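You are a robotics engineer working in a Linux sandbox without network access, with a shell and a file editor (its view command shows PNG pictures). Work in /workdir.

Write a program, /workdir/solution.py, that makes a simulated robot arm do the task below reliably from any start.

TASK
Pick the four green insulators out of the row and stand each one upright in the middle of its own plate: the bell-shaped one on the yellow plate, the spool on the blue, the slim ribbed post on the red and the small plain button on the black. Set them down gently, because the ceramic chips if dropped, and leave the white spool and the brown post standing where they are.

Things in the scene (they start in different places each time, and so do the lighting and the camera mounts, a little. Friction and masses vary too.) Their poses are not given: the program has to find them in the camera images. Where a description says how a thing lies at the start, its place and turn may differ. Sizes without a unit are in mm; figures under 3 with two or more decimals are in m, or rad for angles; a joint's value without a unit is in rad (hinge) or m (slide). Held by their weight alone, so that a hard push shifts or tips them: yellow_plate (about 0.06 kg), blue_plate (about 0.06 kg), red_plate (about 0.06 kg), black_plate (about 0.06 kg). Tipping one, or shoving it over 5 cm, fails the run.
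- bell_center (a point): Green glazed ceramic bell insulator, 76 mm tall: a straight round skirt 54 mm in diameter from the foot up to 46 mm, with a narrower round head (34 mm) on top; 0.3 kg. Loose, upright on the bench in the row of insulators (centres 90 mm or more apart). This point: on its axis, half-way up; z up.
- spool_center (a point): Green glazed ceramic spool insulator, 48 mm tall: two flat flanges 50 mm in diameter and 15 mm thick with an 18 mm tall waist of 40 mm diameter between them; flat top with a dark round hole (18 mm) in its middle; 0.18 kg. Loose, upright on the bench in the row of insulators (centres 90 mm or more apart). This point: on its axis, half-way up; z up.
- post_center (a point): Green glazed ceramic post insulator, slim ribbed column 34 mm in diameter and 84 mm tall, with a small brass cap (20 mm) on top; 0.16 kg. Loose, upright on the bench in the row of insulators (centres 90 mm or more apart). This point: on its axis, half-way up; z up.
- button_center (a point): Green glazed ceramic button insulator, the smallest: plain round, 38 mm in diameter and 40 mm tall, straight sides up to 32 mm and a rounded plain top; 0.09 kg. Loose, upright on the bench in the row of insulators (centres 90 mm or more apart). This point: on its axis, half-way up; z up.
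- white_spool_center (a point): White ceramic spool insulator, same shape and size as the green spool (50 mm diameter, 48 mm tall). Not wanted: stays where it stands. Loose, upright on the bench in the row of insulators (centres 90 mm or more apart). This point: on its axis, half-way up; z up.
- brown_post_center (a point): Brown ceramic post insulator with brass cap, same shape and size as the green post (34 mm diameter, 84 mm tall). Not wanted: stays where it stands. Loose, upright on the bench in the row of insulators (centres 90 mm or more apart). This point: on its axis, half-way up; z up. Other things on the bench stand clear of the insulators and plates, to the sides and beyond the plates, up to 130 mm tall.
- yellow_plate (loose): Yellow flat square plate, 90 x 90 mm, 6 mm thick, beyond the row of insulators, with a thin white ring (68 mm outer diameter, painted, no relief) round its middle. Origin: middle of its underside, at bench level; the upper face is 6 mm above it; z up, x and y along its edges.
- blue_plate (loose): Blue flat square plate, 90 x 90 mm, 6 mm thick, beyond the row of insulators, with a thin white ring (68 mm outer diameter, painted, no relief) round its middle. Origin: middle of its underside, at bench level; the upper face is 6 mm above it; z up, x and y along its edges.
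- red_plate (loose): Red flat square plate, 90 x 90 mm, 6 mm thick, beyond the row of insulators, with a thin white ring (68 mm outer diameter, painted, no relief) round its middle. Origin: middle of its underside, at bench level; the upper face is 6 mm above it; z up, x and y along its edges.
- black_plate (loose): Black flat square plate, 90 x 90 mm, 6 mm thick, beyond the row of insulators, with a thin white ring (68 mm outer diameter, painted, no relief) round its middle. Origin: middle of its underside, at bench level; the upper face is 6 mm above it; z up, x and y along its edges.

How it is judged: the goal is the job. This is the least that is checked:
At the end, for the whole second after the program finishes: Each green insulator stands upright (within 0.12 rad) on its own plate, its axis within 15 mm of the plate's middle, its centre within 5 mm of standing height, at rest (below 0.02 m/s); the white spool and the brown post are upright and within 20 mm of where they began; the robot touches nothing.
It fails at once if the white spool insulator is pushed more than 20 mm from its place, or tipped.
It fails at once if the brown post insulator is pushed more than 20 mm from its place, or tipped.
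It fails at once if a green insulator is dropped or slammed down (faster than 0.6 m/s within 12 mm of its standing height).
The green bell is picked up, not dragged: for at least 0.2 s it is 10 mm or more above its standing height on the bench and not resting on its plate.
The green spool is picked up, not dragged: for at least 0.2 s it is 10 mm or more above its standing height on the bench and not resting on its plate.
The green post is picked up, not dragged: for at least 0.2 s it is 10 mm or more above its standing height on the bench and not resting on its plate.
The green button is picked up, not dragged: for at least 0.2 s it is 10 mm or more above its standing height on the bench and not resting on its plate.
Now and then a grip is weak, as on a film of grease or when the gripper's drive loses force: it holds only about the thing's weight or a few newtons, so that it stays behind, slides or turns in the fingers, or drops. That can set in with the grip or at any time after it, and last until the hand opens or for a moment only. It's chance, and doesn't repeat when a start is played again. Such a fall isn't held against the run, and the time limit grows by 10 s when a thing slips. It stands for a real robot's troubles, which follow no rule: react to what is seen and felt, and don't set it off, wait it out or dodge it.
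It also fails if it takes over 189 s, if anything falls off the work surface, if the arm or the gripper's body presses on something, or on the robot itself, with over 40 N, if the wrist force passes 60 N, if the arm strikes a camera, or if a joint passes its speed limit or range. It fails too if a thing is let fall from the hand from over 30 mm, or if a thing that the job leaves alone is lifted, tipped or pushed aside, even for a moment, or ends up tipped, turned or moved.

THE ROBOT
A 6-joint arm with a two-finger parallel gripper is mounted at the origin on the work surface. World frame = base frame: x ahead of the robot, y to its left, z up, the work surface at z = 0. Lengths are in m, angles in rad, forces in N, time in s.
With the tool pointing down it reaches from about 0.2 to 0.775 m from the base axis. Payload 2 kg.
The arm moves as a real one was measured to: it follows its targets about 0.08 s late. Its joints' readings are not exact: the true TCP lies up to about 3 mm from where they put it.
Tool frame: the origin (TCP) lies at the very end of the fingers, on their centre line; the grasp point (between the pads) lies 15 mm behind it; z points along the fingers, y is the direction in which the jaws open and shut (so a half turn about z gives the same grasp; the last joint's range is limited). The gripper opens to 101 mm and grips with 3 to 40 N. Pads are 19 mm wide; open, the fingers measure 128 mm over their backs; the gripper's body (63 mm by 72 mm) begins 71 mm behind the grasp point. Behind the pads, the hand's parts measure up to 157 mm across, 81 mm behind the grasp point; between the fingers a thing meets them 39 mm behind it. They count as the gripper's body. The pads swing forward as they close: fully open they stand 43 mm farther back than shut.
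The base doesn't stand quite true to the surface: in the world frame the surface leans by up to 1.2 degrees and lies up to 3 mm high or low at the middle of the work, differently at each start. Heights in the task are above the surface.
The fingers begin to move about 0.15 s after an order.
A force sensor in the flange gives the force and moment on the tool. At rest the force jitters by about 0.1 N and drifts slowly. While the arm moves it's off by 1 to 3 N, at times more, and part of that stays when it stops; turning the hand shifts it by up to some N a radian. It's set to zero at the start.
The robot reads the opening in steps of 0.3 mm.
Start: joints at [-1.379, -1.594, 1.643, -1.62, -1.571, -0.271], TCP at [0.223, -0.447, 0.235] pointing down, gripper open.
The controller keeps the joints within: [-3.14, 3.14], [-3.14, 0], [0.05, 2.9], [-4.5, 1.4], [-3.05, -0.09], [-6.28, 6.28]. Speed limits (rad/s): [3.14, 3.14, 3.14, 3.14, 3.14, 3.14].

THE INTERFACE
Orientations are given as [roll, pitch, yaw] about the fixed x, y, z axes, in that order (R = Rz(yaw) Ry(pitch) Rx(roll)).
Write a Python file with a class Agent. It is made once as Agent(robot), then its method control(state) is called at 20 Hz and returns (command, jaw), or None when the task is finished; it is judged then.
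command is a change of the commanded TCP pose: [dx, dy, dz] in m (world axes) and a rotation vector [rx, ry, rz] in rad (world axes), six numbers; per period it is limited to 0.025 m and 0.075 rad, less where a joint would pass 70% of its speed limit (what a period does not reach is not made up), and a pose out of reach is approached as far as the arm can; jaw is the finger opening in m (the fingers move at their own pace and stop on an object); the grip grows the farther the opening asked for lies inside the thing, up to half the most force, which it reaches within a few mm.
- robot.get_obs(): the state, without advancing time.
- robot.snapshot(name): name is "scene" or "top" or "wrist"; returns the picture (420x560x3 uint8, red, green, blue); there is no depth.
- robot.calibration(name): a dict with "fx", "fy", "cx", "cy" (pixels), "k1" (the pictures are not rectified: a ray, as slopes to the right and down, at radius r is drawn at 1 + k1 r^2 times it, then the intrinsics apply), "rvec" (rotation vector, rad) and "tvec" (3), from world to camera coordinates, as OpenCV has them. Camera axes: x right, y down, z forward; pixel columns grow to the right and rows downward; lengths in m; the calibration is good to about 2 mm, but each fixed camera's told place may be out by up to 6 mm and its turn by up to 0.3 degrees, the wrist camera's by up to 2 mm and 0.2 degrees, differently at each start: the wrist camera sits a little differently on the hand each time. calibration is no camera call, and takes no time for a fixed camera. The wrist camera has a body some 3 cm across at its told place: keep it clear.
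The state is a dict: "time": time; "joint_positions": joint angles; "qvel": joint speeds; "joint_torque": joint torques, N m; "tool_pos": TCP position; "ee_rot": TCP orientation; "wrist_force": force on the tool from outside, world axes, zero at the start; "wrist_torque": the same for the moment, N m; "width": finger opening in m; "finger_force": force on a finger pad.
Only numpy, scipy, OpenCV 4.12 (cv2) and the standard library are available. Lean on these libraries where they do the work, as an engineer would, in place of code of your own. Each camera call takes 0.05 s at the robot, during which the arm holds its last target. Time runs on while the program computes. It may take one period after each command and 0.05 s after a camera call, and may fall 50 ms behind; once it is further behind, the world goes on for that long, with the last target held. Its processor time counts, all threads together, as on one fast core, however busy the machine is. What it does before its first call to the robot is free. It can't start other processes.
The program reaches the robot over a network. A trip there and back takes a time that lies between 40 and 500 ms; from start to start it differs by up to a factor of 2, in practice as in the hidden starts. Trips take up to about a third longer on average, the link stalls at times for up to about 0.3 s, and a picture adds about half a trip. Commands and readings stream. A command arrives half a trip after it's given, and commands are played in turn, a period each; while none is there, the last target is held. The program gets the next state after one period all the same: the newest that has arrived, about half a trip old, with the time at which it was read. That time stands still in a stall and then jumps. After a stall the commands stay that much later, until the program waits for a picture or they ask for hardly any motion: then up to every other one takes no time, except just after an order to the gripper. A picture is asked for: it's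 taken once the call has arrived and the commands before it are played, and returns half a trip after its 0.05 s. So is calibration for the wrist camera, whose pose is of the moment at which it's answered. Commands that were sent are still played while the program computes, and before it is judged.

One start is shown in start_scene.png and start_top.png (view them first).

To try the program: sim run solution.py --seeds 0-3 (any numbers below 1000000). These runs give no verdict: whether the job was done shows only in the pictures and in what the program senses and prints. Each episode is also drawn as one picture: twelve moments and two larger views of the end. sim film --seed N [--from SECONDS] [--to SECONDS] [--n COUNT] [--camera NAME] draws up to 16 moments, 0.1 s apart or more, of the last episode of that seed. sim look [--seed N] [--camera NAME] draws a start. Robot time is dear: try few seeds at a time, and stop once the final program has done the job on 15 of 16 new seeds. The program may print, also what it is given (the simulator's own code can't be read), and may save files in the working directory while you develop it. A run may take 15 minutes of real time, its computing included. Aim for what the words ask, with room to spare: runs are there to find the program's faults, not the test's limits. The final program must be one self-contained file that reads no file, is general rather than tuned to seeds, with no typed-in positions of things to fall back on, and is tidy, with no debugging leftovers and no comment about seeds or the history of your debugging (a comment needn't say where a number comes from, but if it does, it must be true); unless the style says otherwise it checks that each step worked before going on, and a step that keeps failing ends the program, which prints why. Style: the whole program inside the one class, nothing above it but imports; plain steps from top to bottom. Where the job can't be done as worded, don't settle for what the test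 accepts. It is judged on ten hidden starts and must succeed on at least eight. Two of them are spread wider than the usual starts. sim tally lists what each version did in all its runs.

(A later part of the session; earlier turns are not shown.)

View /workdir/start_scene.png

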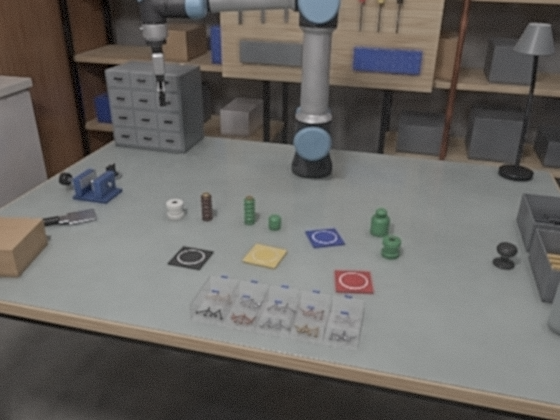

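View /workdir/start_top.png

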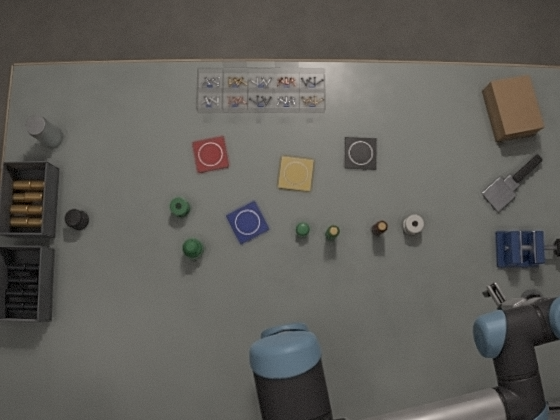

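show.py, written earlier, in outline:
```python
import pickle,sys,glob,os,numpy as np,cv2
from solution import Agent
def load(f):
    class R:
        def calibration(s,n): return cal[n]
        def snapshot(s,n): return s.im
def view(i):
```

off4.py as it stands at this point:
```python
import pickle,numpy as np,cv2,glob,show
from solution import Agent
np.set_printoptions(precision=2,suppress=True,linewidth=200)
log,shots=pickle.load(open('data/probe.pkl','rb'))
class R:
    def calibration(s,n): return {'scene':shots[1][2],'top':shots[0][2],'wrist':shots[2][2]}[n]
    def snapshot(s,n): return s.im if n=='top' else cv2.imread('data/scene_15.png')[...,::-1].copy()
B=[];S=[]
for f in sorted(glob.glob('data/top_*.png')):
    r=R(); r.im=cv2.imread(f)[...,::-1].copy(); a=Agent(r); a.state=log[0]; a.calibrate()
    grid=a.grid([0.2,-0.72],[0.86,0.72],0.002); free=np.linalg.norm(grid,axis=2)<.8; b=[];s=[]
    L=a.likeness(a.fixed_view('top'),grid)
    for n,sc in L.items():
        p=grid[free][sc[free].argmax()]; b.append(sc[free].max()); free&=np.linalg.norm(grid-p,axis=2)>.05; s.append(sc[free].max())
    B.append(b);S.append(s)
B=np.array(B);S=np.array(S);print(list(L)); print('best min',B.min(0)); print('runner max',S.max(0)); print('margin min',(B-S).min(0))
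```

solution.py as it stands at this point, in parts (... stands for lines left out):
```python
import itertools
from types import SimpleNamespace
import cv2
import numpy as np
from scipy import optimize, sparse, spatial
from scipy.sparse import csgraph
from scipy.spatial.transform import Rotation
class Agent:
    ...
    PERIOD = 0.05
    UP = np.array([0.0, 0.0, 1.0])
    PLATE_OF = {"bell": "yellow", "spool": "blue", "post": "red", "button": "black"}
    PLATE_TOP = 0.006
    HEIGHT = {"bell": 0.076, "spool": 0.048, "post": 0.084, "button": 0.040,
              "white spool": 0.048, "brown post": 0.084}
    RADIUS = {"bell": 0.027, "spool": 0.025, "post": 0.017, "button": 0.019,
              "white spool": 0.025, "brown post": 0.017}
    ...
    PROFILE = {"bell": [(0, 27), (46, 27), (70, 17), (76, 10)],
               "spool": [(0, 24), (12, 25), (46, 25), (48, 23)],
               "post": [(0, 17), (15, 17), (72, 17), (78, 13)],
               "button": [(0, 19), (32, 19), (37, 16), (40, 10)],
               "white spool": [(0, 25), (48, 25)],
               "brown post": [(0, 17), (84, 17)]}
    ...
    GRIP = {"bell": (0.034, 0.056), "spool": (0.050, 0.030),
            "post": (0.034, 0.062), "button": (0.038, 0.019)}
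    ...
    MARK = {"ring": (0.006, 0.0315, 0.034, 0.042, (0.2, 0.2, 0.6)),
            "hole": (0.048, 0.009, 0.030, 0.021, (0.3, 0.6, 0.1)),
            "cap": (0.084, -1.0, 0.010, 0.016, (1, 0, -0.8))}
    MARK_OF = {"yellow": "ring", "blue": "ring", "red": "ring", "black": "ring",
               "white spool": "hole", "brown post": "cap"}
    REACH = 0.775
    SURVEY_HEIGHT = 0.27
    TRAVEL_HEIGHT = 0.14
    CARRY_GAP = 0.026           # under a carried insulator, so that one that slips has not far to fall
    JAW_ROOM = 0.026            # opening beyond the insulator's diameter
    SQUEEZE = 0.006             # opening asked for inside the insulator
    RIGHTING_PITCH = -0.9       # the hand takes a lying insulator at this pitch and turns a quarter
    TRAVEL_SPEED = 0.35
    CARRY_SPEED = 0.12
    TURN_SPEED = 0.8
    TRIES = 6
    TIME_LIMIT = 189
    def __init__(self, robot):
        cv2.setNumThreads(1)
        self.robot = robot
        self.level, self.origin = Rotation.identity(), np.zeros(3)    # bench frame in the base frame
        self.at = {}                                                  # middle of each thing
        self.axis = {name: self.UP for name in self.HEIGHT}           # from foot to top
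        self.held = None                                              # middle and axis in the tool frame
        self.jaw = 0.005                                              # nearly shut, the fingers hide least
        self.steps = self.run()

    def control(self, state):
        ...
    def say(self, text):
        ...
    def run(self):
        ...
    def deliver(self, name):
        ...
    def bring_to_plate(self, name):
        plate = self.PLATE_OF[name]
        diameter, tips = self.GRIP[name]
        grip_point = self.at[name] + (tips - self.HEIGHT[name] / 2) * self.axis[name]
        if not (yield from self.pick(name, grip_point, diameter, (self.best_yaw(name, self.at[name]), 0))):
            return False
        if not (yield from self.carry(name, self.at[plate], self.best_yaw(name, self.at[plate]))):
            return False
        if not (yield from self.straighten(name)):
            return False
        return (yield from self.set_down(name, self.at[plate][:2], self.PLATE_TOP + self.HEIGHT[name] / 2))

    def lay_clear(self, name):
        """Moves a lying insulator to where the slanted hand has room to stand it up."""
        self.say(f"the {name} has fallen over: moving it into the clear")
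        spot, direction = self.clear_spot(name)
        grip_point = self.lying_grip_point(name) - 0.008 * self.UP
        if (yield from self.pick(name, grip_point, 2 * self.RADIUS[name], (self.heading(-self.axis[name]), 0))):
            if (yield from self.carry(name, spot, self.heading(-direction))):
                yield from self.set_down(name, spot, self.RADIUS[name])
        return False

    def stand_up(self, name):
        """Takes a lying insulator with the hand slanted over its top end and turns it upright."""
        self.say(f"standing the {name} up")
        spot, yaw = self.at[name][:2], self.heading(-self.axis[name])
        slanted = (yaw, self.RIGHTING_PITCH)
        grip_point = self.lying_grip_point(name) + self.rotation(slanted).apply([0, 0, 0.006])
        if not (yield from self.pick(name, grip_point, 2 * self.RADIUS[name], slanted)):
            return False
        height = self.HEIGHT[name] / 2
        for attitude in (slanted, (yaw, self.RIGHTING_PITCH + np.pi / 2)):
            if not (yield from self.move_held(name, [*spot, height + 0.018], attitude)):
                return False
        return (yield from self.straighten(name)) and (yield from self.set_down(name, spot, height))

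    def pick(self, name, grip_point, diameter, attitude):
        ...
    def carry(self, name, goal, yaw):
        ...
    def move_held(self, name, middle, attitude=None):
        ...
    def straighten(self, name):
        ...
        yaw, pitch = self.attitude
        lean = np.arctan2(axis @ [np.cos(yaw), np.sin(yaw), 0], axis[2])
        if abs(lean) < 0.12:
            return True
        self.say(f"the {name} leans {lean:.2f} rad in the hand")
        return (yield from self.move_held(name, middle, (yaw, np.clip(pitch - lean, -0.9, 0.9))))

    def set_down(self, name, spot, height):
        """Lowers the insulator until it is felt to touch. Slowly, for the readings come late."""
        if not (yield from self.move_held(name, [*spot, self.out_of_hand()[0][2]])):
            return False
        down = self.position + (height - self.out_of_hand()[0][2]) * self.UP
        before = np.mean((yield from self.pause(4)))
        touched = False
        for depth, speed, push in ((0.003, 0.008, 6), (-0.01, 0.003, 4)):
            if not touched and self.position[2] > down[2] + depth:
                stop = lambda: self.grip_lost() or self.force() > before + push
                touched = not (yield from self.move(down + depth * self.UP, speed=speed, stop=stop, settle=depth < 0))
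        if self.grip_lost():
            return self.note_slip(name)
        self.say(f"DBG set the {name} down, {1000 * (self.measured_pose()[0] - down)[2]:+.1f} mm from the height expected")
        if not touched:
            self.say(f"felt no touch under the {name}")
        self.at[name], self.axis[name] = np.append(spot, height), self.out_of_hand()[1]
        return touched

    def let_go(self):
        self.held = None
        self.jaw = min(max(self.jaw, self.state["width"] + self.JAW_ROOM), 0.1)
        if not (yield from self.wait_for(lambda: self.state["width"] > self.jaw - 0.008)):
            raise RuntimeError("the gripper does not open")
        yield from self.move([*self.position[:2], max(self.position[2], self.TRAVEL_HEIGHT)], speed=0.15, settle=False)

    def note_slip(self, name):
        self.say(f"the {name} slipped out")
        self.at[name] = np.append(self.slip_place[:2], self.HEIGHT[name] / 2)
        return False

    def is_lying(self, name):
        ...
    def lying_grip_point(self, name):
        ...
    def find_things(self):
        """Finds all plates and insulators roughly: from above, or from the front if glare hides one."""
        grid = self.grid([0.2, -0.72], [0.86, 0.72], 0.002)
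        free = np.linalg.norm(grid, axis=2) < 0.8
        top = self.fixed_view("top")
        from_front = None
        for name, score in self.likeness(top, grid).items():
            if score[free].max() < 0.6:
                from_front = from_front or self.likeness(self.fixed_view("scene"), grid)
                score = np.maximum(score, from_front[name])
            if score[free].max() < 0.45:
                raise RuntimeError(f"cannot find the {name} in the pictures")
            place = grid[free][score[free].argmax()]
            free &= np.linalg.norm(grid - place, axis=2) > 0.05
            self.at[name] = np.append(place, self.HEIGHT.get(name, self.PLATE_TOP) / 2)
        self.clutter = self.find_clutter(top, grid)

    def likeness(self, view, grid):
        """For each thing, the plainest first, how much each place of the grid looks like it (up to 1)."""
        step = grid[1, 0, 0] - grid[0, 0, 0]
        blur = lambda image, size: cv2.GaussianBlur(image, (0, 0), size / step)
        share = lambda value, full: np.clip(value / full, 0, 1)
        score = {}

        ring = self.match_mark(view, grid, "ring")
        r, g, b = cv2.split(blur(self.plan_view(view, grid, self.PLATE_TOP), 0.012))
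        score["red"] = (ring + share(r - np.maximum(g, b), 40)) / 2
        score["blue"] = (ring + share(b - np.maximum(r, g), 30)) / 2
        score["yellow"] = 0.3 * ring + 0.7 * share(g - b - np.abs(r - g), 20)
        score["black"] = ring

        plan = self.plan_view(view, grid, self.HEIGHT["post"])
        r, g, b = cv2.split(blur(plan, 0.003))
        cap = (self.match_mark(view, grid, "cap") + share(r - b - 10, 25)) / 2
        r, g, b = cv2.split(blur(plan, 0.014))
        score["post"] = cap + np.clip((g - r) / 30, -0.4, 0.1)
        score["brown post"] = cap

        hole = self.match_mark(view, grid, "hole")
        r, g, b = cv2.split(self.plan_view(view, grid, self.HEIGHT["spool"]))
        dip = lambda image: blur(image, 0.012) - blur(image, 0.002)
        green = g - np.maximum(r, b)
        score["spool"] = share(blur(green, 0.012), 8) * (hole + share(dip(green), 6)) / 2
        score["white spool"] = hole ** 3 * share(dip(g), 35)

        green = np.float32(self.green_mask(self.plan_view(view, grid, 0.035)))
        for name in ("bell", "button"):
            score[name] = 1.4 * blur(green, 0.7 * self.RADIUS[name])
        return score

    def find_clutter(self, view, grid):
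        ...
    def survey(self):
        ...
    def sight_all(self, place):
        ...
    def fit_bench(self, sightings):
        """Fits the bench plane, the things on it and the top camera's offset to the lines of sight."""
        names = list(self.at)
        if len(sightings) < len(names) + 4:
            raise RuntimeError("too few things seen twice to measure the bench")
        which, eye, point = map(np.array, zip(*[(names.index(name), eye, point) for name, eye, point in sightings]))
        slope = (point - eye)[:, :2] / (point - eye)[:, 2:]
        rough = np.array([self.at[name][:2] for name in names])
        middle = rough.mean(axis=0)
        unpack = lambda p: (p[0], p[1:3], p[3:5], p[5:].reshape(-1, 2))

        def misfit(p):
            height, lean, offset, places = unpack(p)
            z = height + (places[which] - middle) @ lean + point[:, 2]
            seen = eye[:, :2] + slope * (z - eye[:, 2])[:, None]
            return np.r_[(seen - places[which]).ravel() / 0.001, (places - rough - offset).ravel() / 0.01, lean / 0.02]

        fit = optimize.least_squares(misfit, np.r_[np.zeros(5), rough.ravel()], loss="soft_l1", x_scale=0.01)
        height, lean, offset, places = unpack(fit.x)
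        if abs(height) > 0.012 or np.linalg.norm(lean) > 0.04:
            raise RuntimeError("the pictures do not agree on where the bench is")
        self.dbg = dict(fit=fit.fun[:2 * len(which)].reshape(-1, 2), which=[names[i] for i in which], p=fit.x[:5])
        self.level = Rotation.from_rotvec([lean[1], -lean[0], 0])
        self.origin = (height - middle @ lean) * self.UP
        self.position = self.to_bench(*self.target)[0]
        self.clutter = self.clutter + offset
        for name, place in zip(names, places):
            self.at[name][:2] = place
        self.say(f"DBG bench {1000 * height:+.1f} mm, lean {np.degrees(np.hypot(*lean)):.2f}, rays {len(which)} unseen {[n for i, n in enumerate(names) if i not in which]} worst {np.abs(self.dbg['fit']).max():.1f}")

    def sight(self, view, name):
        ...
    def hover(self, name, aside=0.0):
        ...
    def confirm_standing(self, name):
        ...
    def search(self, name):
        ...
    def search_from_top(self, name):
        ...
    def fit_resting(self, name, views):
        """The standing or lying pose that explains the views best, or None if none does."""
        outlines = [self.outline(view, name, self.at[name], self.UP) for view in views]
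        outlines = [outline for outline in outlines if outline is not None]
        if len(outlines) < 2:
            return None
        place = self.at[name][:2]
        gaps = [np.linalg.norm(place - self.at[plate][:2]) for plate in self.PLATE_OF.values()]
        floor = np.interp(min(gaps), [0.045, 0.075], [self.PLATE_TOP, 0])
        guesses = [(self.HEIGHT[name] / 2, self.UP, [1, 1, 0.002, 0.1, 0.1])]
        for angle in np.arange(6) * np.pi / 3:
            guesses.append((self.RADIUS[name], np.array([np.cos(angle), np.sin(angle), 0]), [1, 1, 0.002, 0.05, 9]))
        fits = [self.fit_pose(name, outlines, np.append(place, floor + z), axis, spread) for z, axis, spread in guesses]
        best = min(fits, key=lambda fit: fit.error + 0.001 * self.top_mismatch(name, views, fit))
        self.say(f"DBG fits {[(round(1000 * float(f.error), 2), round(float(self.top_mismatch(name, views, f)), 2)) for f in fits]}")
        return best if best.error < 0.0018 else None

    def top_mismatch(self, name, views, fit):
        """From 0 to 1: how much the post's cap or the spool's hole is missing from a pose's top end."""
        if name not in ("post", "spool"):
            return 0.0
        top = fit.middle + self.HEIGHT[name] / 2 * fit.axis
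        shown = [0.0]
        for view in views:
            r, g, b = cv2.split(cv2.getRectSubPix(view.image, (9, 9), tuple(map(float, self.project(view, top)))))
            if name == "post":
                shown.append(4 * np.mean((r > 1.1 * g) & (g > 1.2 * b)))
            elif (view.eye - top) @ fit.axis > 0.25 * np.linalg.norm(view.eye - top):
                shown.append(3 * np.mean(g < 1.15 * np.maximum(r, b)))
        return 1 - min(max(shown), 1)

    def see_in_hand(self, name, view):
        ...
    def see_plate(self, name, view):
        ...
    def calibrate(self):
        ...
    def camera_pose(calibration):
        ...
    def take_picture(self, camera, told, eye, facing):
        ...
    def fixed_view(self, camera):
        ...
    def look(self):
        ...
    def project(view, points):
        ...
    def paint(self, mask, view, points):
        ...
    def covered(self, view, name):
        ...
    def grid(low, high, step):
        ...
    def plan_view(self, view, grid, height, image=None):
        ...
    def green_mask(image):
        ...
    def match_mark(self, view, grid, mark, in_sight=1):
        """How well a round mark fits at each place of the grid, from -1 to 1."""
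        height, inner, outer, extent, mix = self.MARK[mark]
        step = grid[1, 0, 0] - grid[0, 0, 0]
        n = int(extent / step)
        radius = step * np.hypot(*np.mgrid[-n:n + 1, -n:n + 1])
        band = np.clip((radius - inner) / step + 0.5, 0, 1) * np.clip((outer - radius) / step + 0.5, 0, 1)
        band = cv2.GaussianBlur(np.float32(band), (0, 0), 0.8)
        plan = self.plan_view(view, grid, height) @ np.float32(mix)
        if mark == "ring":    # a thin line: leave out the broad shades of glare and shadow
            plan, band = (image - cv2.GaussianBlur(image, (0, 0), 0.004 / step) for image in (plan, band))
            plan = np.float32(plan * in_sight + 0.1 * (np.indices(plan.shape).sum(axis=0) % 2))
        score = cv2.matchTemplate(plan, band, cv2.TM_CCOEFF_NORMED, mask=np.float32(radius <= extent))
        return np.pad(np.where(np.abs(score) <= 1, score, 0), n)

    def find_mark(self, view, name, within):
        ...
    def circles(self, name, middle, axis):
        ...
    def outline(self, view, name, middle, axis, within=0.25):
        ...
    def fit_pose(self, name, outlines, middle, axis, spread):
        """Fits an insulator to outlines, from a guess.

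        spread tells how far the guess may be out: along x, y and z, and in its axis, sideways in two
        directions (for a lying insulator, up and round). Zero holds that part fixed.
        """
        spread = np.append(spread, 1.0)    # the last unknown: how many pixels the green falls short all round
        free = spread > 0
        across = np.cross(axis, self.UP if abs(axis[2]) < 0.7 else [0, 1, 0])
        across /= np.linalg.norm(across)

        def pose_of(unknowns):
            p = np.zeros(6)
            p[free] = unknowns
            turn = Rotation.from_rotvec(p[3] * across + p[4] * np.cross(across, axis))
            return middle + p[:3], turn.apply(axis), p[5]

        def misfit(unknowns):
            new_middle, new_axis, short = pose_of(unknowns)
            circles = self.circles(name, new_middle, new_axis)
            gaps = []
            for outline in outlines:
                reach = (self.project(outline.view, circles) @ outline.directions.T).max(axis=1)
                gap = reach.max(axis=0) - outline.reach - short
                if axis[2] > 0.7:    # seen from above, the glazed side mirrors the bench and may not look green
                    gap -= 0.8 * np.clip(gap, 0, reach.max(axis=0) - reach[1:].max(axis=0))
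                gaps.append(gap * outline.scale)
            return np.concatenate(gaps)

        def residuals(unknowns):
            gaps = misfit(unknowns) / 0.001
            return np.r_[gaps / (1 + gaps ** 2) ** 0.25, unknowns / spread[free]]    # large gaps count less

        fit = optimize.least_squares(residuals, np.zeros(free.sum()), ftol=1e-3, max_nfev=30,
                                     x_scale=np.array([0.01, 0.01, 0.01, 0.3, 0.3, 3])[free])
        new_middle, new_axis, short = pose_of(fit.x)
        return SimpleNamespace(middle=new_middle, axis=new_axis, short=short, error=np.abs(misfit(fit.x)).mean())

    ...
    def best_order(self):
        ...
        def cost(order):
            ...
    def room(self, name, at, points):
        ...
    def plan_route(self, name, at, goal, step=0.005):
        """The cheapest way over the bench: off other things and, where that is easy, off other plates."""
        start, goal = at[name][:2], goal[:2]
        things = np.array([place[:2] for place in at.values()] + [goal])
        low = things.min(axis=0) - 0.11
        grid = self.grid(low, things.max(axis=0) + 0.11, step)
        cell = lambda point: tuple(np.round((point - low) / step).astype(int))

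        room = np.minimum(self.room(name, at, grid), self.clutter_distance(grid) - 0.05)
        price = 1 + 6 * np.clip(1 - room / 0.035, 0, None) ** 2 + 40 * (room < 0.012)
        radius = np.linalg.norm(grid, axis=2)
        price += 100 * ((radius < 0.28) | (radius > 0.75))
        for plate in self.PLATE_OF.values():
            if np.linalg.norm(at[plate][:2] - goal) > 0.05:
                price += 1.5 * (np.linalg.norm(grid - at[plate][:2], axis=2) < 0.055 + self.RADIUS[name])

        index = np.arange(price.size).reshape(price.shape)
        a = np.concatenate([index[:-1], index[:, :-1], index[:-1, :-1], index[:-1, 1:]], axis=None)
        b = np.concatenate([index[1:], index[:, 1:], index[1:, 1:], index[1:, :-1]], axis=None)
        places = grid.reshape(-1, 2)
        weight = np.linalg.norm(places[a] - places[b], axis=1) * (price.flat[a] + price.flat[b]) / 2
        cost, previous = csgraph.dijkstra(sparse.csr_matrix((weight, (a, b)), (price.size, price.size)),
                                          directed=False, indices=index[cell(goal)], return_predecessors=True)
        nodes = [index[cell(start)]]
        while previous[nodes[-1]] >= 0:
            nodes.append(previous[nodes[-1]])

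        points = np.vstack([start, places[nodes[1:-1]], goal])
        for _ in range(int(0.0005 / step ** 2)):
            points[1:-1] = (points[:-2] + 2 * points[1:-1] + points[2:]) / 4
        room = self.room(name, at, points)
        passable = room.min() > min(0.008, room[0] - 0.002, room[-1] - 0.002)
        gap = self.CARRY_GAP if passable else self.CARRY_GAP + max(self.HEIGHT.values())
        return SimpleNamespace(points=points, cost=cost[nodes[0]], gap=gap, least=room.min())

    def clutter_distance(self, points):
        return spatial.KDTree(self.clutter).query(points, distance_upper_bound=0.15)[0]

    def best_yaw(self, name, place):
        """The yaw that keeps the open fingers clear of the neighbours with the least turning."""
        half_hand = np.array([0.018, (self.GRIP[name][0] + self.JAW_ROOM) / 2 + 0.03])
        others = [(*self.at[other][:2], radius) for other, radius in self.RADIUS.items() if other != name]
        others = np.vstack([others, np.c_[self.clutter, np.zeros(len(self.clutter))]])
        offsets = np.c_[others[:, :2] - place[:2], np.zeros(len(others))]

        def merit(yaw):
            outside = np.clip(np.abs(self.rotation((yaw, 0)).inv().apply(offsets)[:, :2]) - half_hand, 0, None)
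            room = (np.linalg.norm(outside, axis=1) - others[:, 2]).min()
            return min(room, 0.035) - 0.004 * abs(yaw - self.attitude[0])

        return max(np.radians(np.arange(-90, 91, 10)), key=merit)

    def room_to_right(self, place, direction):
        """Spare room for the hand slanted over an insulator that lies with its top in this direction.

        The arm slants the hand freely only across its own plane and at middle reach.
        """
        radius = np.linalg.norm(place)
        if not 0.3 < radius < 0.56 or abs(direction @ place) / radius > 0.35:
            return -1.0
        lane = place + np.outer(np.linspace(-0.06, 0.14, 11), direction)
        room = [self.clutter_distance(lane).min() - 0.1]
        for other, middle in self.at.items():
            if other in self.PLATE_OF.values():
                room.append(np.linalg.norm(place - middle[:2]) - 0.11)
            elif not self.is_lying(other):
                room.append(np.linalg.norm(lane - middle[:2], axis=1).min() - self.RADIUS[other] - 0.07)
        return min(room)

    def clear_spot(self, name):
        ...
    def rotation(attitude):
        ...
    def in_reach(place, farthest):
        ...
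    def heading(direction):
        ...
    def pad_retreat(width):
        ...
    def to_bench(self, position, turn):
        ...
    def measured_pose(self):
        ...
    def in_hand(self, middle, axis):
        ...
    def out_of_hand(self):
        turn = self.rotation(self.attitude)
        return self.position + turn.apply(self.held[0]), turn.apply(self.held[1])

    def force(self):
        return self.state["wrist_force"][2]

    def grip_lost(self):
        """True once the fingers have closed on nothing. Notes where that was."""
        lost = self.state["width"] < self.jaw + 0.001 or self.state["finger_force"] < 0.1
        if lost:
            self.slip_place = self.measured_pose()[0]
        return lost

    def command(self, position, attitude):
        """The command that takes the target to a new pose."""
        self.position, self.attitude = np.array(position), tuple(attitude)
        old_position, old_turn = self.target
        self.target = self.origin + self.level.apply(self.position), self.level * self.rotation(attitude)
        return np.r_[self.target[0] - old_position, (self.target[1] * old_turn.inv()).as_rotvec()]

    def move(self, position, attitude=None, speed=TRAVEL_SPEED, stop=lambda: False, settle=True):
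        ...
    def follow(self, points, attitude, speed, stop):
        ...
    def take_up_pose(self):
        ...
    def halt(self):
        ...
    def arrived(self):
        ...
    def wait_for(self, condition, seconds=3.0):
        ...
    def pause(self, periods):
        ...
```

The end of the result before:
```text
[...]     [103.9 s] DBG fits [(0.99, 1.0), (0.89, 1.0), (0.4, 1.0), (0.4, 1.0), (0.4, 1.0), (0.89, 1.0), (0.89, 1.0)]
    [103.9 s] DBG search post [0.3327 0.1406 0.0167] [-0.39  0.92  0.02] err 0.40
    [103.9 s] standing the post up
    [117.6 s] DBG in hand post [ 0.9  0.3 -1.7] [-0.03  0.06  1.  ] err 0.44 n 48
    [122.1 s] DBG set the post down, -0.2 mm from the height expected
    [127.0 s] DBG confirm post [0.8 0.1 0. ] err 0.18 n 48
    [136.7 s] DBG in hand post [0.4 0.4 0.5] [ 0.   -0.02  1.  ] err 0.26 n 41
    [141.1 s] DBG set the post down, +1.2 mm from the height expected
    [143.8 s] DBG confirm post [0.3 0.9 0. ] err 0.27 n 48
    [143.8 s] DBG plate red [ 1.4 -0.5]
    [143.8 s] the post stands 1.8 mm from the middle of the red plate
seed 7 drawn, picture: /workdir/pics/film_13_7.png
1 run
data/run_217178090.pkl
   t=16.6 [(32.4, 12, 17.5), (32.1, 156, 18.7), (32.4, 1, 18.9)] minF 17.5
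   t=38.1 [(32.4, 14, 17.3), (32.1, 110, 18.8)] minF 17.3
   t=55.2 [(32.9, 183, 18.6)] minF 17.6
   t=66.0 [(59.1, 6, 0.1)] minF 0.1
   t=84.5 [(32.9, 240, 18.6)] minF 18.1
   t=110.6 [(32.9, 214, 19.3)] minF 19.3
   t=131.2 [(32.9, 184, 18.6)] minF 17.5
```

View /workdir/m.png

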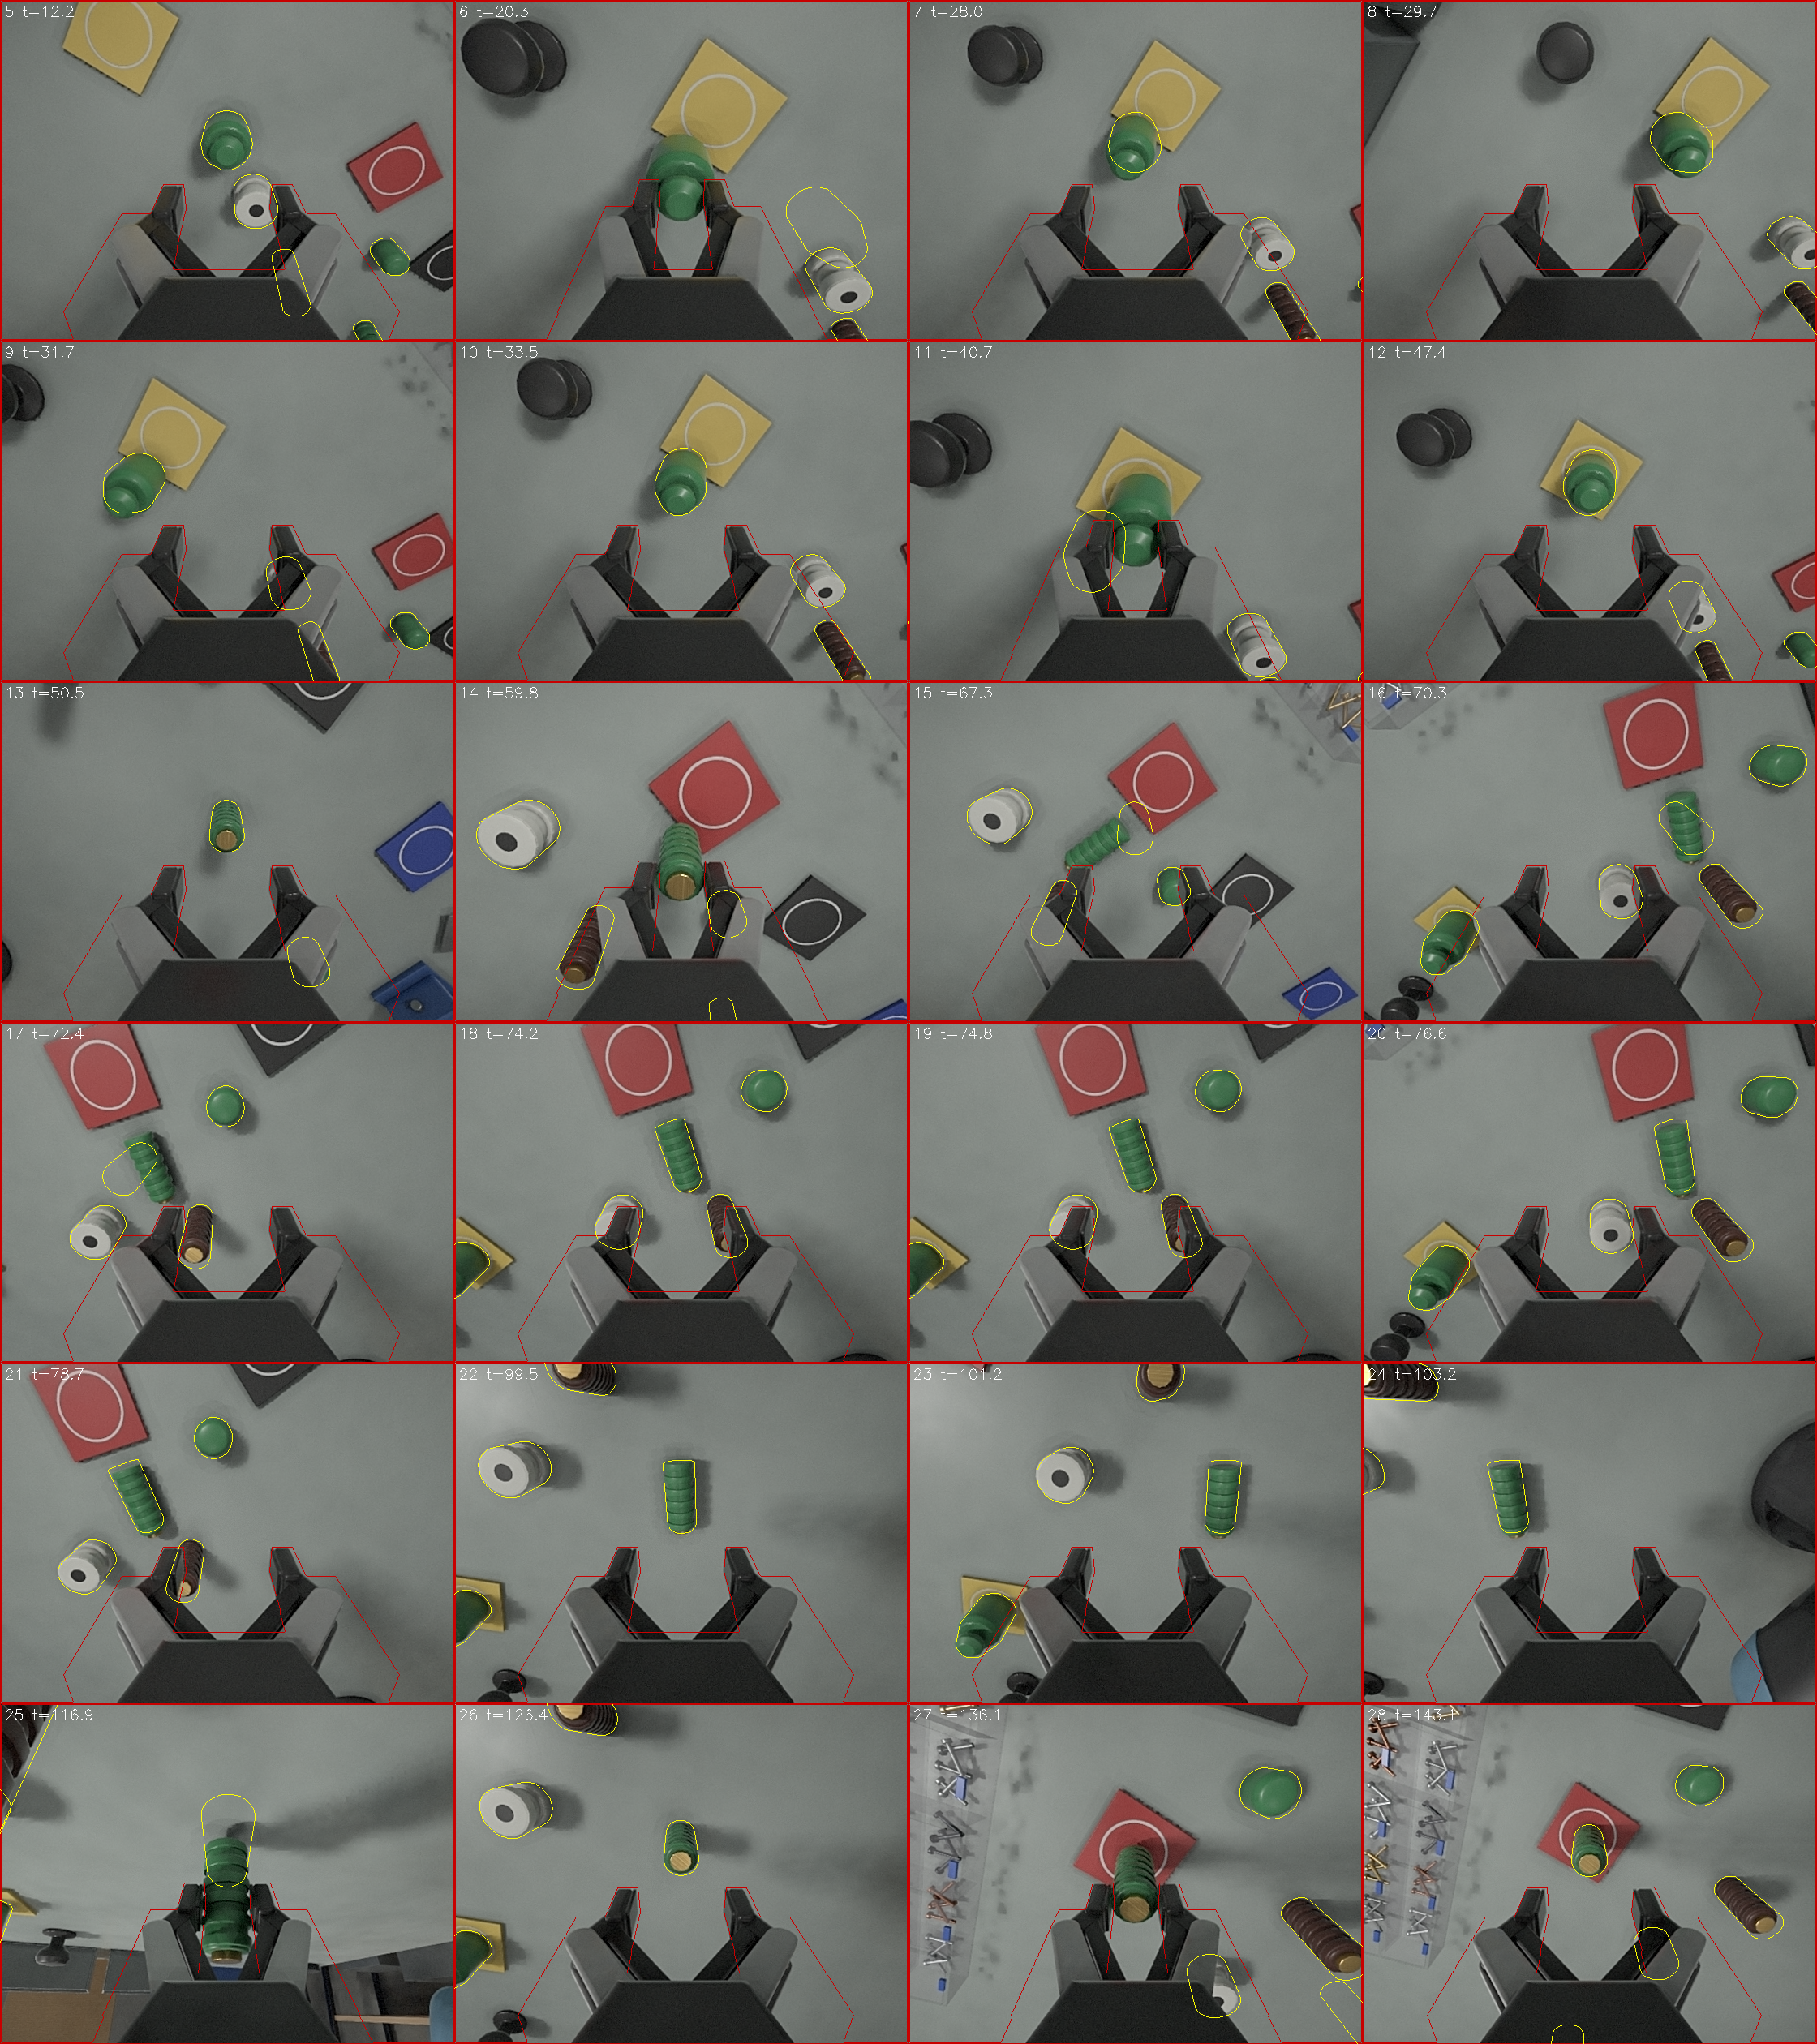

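```bash
cd /workdir; sed -i 's/free&=np.linalg.norm(grid-p,axis=2)>.05; s.append(sc\[free\].max())/free\&=np.linalg.norm(grid-p,axis=2)>.05; s.append(sc[free\&(np.linalg.norm(grid-p,axis=2)>.085)].max())/' off4.py; python3 off4.py; cat > off6.py <<'E'
import show,numpy as np,cv2
out=[]
for f,idx in ((show.files()[-1],[(18,19,20,21),(22,23,24)]),('data/run_216686767.pkl',[(10,11,12),(13,14,15)])):
    a,log,shots,dbg=show.load(f)
    for ii in idx:
        V=[show.view(i) for i in ii[-3:]]; fit=a.fit_resting('post',V)
        for v in V:
            row=[]
            for sg in (1,-1):
                c=a.project(v,fit.middle+(.040*fit.axis if sg>0 else -.046*fit.axis))
                p=cv2.getRectSubPix(v.image,(21,21),tuple(map(float,c))); r,g,b=cv2.split(p[4:-4,4:-4]); w=(r-g)/(g+20); row.append((round(float(w.max()),2),round(float((w>.03).mean()),2)))
                if sg>0: out.append(cv2.resize(np.uint8(p[...,::-1]),(126,126),interpolation=0))
            print(row)
cv2.imwrite('m2.png',np.hstack(out))
E
python3 off6.py
```

View /workdir/m2.png

```text
['red', 'blue', 'yellow', 'black', 'post', 'brown post', 'spool', 'white spool', 'bell', 'button']
best min [0.89 0.78 0.78 0.59 0.83 0.98 0.91 0.87 0.79 0.83]
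runner max [0.64 0.54 0.74 0.36 0.7  0.86 0.5  0.65 0.68 0.11]
margin min [0.29 0.35 0.05 0.23 0.22 0.13 0.48 0.25 0.27 0.77]
[ 78.7 s] DBG fits [(0.87, 1.0), (0.87, 1.0), (0.87, 1.0), (0.52, 1.0), (0.52, 1.0), (0.52, 1.0), (0.87, 1.0)]
[(0.06, 0.1), (-0.04, 0.0)]
[(0.03, 0.01), (-0.05, 0.0)]
[(0.07, 0.19), (-0.04, 0.0)]
[103.2 s] DBG fits [(0.99, 1.0), (0.89, 1.0), (0.4, 1.0), (0.4, 1.0), (0.4, 1.0), (0.89, 1.0), (0.89, 1.0)]
[(0.04, 0.07), (-0.04, 0.0)]
[(0.04, 0.04), (-0.04, 0.0)]
[(0.05, 0.11), (-0.04, 0.0)]
[ 78.4 s] DBG fits [(1.25, 0.95), (0.79, 1.0), (0.79, 1.0), (0.4, 0.85), (0.4, 0.85), (0.4, 0.85), (0.79, 1.0)]
[(0.09, 0.22), (-0.03, 0.0)]
[(0.07, 0.19), (-0.03, 0.0)]
[(0.08, 0.16), (-0.03, 0.0)]
[ 99.9 s] DBG fits [(1.08, 1.0), (0.73, 1.0), (0.73, 1.0), (0.73, 1.0), (0.39, 1.0), (0.39, 1.0), (0.39, 1.0)]
[(0.07, 0.18), (-0.03, 0.0)]
[(0.06, 0.14), (-0.03, 0.0)]
[(0.07, 0.2), (-0.03, 0.0)]
```

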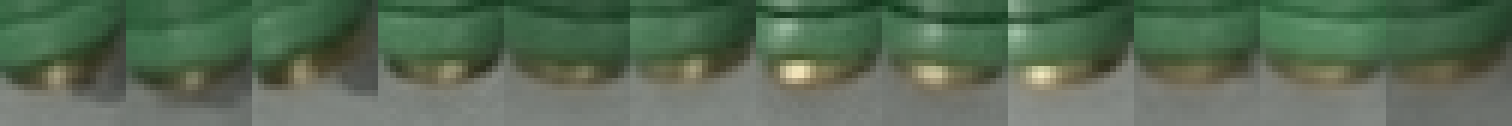

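```bash
cd /workdir; python3 - <<'E'
s=open('solution.py').read()
def rep(a,b):
    global s
    assert a in s,a
    s=s.replace(a,b)
rep("self.plan_view(view, grid, self.PLATE_TOP), 0.012))","self.plan_view(view, grid, self.PLATE_TOP), 0.022))")
rep("share(r - np.maximum(g, b), 40)","share(r - np.maximum(g, b), 35)")
rep("share(b - np.maximum(r, g), 30)","share(b - np.maximum(r, g), 25)")
rep("np.mean((r > 1.1 * g) & (g > 1.2 * b))","np.mean((r > g) & (g > 1.15 * b))")
rep("shown.append(4 * np","shown.append(6 * np")
rep("top = fit.middle + self.HEIGHT[name] / 2 * fit.axis","top = fit.middle + (self.HEIGHT[name] / 2 - 0.001) * fit.axis")
rep('''        best = min(fits, key''','''        fits = [fit for fit, (_, axis, _) in zip(fits, guesses) if abs(fit.axis[2] - axis[2]) < 0.3]
        if not fits:
            return None
        best = min(fits, key''')
rep("self.set_down(name, self.at[plate][:2], self.PLATE_TOP + self.HEIGHT[name] / 2)","self.set_down(name, self.at[plate][:2], self.PLATE_TOP)")
rep("self.set_down(name, spot, self.RADIUS[name])","self.set_down(name, spot, 0)")
rep('''        height = self.HEIGHT[name] / 2
        for attitude''','''        for attitude''')
rep("[*spot, height + 0.018]","[*spot, self.HEIGHT[name] / 2 + 0.018]")
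rep("self.set_down(name, spot, height))","self.set_down(name, spot, 0))")
i=s.index("    def set_down"); j=s.index("    def let_go")
s=s[:i]+'''    def set_down(self, name, spot, floor):
        """Lowers the insulator until it is felt to touch the floor. Slowly, for the readings come late."""
        if not (yield from self.move_held(name, [*spot, self.out_of_hand()[0][2]])):
            return False
        middle, axis = self.out_of_hand()
        drop = self.circles(name, middle, axis)[..., 2].min() - floor
        down = self.position - drop * self.UP
        before = np.mean((yield from self.pause(4)))
        stop = lambda: self.grip_lost() or self.force() > before + self.TOUCH_FORCE
        untouched = drop < 0.003 or (yield from self.move(down + 0.003 * self.UP, speed=0.006, stop=stop, settle=False))
        untouched = untouched and (yield from self.move(down - 0.01 * self.UP, speed=0.003, stop=stop))
        if self.grip_lost():
            return self.note_slip(name)
        self.say(f"DBG set the {name} down, {1000 * (self.measured_pose()[0] - down)[2]:+.1f} mm from the height expected")
        if untouched:
            self.say(f"felt no touch under the {name}")
        self.at[name], self.axis[name] = np.append(spot, floor + self.HEIGHT[name] / 2), axis
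        return not untouched

'''+s[j:]
rep("    TRIES = 6\n","    TOUCH_FORCE = 4.5\n    TRIES = 6\n")
open('solution.py','w').write(s)
E
python3 off4.py; python3 off6.py | grep fits; cp solution.py with_dbg.py; sed -n 70,200p solution.py
```

```text
['red', 'blue', 'yellow', 'black', 'post', 'brown post', 'spool', 'white spool', 'bell', 'button']
best min [0.89 0.77 0.77 0.59 0.83 0.98 0.91 0.87 0.79 0.83]
runner max [0.64 0.55 0.53 0.36 0.7  0.86 0.5  0.65 0.68 0.11]
margin min [0.29 0.35 0.26 0.23 0.22 0.13 0.48 0.25 0.27 0.77]
[ 78.7 s] DBG fits [(0.87, 1.0), (0.87, 1.0), (0.52, 0.0), (0.52, 0.0), (0.52, 0.0), (0.87, 1.0)]
[103.2 s] DBG fits [(0.89, 1.0), (0.4, 0.0), (0.4, 0.0), (0.4, 0.0), (0.89, 1.0), (0.89, 1.0)]
[ 78.4 s] DBG fits [(0.79, 1.0), (0.79, 1.0), (0.4, 0.0), (0.4, 0.0), (0.4, 0.0), (0.79, 1.0)]
[ 99.9 s] DBG fits [(0.73, 1.0), (0.73, 1.0), (0.73, 1.0), (0.39, 0.0), (0.39, 0.0), (0.39, 0.0)]
        self.state = state
        try:
            return next(self.steps), self.jaw
        except StopIteration:
            return None
        except RuntimeError as reason:
            self.say(f"stopped: {reason}")
            return None

    def say(self, text):
        print(f"[{self.state['time']:5.1f} s] {text}")

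    # ---------------------------------------------------------------- the job

    def run(self):
        self.calibrate()
        self.find_things()
        yield from self.survey()
        order = self.best_order()
        for name in order:
            yield from self.deliver(name)
        for name in order[-2::-1]:    # see that the later work has left the earlier standing
            if self.state["time"] < self.TIME_LIMIT - 10:
                yield from self.deliver(name)
        self.say("all four insulators stand on their plates")

    def deliver(self, name):
        """Looks at the insulator and does what it needs, until it is seen to stand on its plate."""
        plate = self.PLATE_OF[name]
        as_planned = True
        for attempt in range(self.TRIES + 1):
            if not (as_planned and (yield from self.confirm_standing(name))):
                yield from self.search(name)
            miss = np.linalg.norm((self.at[name] - self.at[plate])[:2])
            if self.axis[name][2] > np.cos(0.1) and miss < 0.007:
                self.say(f"the {name} stands {1000 * miss:.1f} mm from the middle of the {plate} plate")
                return
            if attempt == self.TRIES:
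                raise RuntimeError(f"the {name} is not on the {plate} plate after {attempt} tries")
            if not self.is_lying(name):
                as_planned = yield from self.bring_to_plate(name)
            elif self.room_to_right(self.at[name][:2], self.axis[name][:2]) > 0:
                as_planned = yield from self.stand_up(name)
            else:
                as_planned = yield from self.lay_clear(name)
            yield from self.let_go()

    def bring_to_plate(self, name):
        plate = self.PLATE_OF[name]
        diameter, tips = self.GRIP[name]
        grip_point = self.at[name] + (tips - self.HEIGHT[name] / 2) * self.axis[name]
        if not (yield from self.pick(name, grip_point, diameter, (self.best_yaw(name, self.at[name]), 0))):
            return False
        if not (yield from self.carry(name, self.at[plate], self.best_yaw(name, self.at[plate]))):
            return False
        if not (yield from self.straighten(name)):
            return False
        return (yield from self.set_down(name, self.at[plate][:2], self.PLATE_TOP))

    def lay_clear(self, name):
        """Moves a lying insulator to where the slanted hand has room to stand it up."""
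        self.say(f"the {name} has fallen over: moving it into the clear")
        spot, direction = self.clear_spot(name)
        grip_point = self.lying_grip_point(name) - 0.008 * self.UP
        if (yield from self.pick(name, grip_point, 2 * self.RADIUS[name], (self.heading(-self.axis[name]), 0))):
            if (yield from self.carry(name, spot, self.heading(-direction))):
                yield from self.set_down(name, spot, 0)
        return False

    def stand_up(self, name):
        """Takes a lying insulator with the hand slanted over its top end and turns it upright."""
        self.say(f"standing the {name} up")
        spot, yaw = self.at[name][:2], self.heading(-self.axis[name])
        slanted = (yaw, self.RIGHTING_PITCH)
        grip_point = self.lying_grip_point(name) + self.rotation(slanted).apply([0, 0, 0.006])
        if not (yield from self.pick(name, grip_point, 2 * self.RADIUS[name], slanted)):
            return False
        for attitude in (slanted, (yaw, self.RIGHTING_PITCH + np.pi / 2)):
            if not (yield from self.move_held(name, [*spot, self.HEIGHT[name] / 2 + 0.018], attitude)):
                return False
        return (yield from self.straighten(name)) and (yield from self.set_down(name, spot, 0))

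    def pick(self, name, grip_point, diameter, attitude):
        """Comes down until the fingertips are at the grip point, and closes. True if the grip is firm."""
        self.jaw = diameter + self.JAW_ROOM
        grasp = grip_point + self.rotation(attitude).apply([0, 0, self.pad_retreat(diameter)])
        yield from self.move([*grasp[:2], self.TRAVEL_HEIGHT], attitude, settle=False)
        yield from self.move(grasp + 0.035 * self.UP, speed=0.15)
        before = self.force()
        if not (yield from self.move(grasp, speed=0.03, stop=lambda: self.force() > before + 8)):
            self.say(f"the fingers met something on the way down to the {name}")
            return False

        self.jaw = diameter - self.SQUEEZE
        yield from self.wait_for(lambda: self.state["finger_force"] > 8, 2.0)
        yield from self.pause(4)
        if self.state["finger_force"] < 8 or abs(self.state["width"] - diameter) > 0.004:
            self.say(f"no firm grip on the {name}")
            return False
        self.held = self.in_hand(self.at[name], self.axis[name])
        return True

    def carry(self, name, goal, yaw):
        """Lifts the insulator a little and carries it round the other things to above the goal."""
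        route = self.plan_route(name, self.at, goal)
        height = route.gap + (self.RADIUS[name] if self.is_lying(name) else self.HEIGHT[name] / 2)
        if not (yield from self.move_held(name, [*self.at[name][:2], height])):
            return False
        path = np.c_[route.points, np.full(len(route.points), self.position[2])]
        if not (yield from self.follow(path, (yaw, 0), self.CARRY_SPEED, self.grip_lost)):
            return self.note_slip(name)
        return (yield from self.move_held(name, [*goal[:2], height - route.gap + self.CARRY_GAP]))

    def move_held(self, name, middle, attitude=None):
        """Brings the middle of the held insulator to a place. False if it slips out."""
        offset = self.rotation(attitude or self.attitude).apply(self.held[0])
        return (yield from self.move(middle - offset, attitude, 0.08, self.grip_lost)) or self.note_slip(name)

    def straighten(self, name):
        """Sees how the insulator sits between the pads, and turns the hand if it hangs askew."""
        self.see_in_hand(name, (yield from self.look()))
        middle, axis = self.out_of_hand()
        yaw, pitch = self.attitude
        lean = np.arctan2(axis @ [np.cos(yaw), np.sin(yaw), 0], axis[2])
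        if abs(lean) < 0.12:
            return True
        self.say(f"the {name} leans {lean:.2f} rad in the hand")
        return (yield from self.move_held(name, middle, (yaw, np.clip(pitch - lean, -0.9, 0.9))))

    def set_down(self, name, spot, floor):
        """Lowers the insulator until it is felt to touch the floor. Slowly, for the readings come late."""
```

```bash
cd /workdir; python3 - <<'E'
import re
s=open('solution.py').read()
def rep(a,b):
    global s
    assert a in s,a
    s=s.replace(a,b)
def between(a,b,new):
    global s
    i=s.index(a); j=s.index(b,i); s=s[:i]+new+s[j:]
s=''.join(l for l in s.splitlines(True) if 'DBG' not in l and 'self.dbg' not in l)
rep(", gap=gap, least=room.min())",", gap=gap)")
rep("new_middle, new_axis, short = pose_of(fit.x)","new_middle, new_axis, _ = pose_of(fit.x)")
rep("axis=new_axis, short=short, error","axis=new_axis, error")
rep("TOUCH_FORCE = 4.5","TOUCH_FORCE = 6")
rep("    TRIES = 6\n","    FIRM_GRIP = 8\n    TRIES = 6\n")
rep('self.state["finger_force"] > 8, 2.0','self.state["finger_force"] > self.FIRM_GRIP, 2.0')
rep('self.state["finger_force"] < 8 or','self.state["finger_force"] < self.FIRM_GRIP or')
rep("self.force() > before + 8","self.force() > before + self.TOUCH_FORCE")
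rep('''        self.state = state
        try:''','''        self.state = state
        if state["finger_force"] > 0.3:
            self.last_held = state
        try:''')
between("    def grip_lost","    def command",'''    def grip_lost(self):
        """True once the pads feel nothing, and have shut further or have felt nothing for a while."""
        numb_for = self.state["time"] - self.last_held["time"]
        return numb_for > (0 if self.state["width"] < self.jaw + 0.0015 else 0.3)

''')
rep("np.append(self.slip_place[:2], self.HEIGHT[name] / 2)",'np.append(self.last_held["tool_pos"][:2], self.HEIGHT[name] / 2)')
rep("        self.jaw = diameter + self.JAW_ROOM\n        grasp","        self.jaw = self.open_jaw = diameter + self.JAW_ROOM\n        grasp")
rep('''        self.jaw = min(max(self.jaw, self.state["width"] + self.JAW_ROOM), 0.1)
''','''        self.jaw = self.open_jaw
''')
rep("        self.clutter = self.find_clutter(top, grid)","        self.clutter = spatial.KDTree(self.find_clutter(top, grid))")
rep("self.clutter = self.clutter + offset","self.clutter = spatial.KDTree(self.clutter.data + offset)")
rep("spatial.KDTree(self.clutter).query(points, distance_upper_bound=0.15)[0]","self.clutter.query(points, distance_upper_bound=0.2)[0]")
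rep("np.c_[self.clutter, np.zeros(len(self.clutter))]","np.c_[self.clutter.data, np.zeros(self.clutter.n)]")
rep("self.clutter_distance(lane).min() - 0.1]","self.clutter_distance(lane).min() - 0.15]")
rep('''            plan = np.float32(plan * in_sight + 0.1 * (np.indices(plan.shape).sum(axis=0) % 2))
''','''            checker = np.indices(plan.shape).sum(axis=0) % 2    # a blank patch would have no defined score
            plan = np.float32(plan * in_sight + 0.1 * checker)
''')
rep('''        self.held = None                                              # middle and axis in the tool frame
''','''        self.held = None                                              # middle and axis in the tool frame
        self.last_held = None                                         # the last state with force on the pads
''')
rep('''    def let_go(self):
''','''    def let_go(self):
        """Opens the fingers and rises clear."""
''')
rep('''        yield from self.move([*self.position[:2], max(self.position[2], self.TRAVEL_HEIGHT)], speed=0.15, settle=False)''','''        height = max(self.position[2], self.TRAVEL_HEIGHT)
        yield from self.move([*self.position[:2], height], speed=0.15, settle=False)''')
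rep('''        untouched = drop < 0.003 or (yield from self.move(down + 0.003 * self.UP, speed=0.006, stop=stop, settle=False))
        untouched = untouched and (yield from self.move(down - 0.01 * self.UP, speed=0.003, stop=stop))
''','''        untouched = True
        if drop > 0.003:
            untouched = yield from self.move(down + 0.003 * self.UP, speed=0.006, stop=stop, settle=False)
        if untouched:
            untouched = yield from self.move(down - 0.01 * self.UP, speed=0.003, stop=stop)
''')
open('solution.py','w').write(s)
E
awk 'length>120{print FILENAME": "FNR": "length}' solution.py; python3 -m pyflakes solution.py 2>/dev/null; python3 -c "
from scipy import spatial; import numpy as np
t=spatial.KDTree(np.zeros((0,2))); print(t.query(np.ones((2,2,2)),distance_upper_bound=.2)[0], t.data.shape)"
cat solution.py wrap.txt > dev.py; cat > knock.txt <<'E'
_Log=Agent
class Agent(_Log):
    def run(s):
        s.calibrate(); s.find_things(); yield from s.survey()
        n=KNOCK; yield from s.confirm_standing(n); h=s.HEIGHT[n]; r=s.RADIUS[n]
        keep=s.axis[n]; s.axis[n]=np.array([0,1.,0]); spot,d=s.clear_spot(n); s.axis[n]=keep; yaw=s.heading(-d)
        dia,tips=s.GRIP[n]
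        yield from s.pick(n,s.at[n]+(tips-h/2)*s.UP,dia,(s.best_yaw(n,s.at[n]),0)); yield from s.carry(n,spot,yaw); yield from s.set_down(n,spot,0); yield from s.let_go()
        att=(yaw,s.RIGHTING_PITCH+np.pi/2)
        yield from s.pick(n,s.lying_grip_point(n)+s.rotation(att).apply([0,0,.006]),2*r,att)
        yield from s.move_held(n,[*spot,h/2+.02]); yield from s.move_held(n,[*spot,h/2+.02],(yaw,s.RIGHTING_PITCH)); yield from s.move_held(n,[*spot,r+.012]); yield from s.set_down(n,spot,0); yield from s.let_go()
        s.say('--- recovery, true axis %s'%d); s.axis[n]=s.UP; s.at[n]=np.array([.45,spot[1]-np.sign(spot[1])*.42,h/2])
        yield from s.deliver(n)
E
(cat dev.py knock.txt; echo "KNOCK='bell'") > knock.py;  sim run knock.py --seeds 13
```

```text
[[inf inf]
 [inf inf]] (0, 2)
seed 13: ran (100.28 s, 0.69 s of it while the program computed)
  peaks (forces smoothed over 0.04 s; joint_speed as a share of its limit): {'wrist_N': 27.88, 'joint_speed': 0.36}
  printed:
    data/run_217506668.pkl
    [ 43.8 s] --- recovery, true axis [-0.19866933  0.98006658]
    [ 59.5 s] standing the bell up
    [ 98.7 s] the bell stands 0.7 mm from the middle of the yellow plate
seed 13 drawn, picture: /workdir/pics/film_14_13.png
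1 run
```

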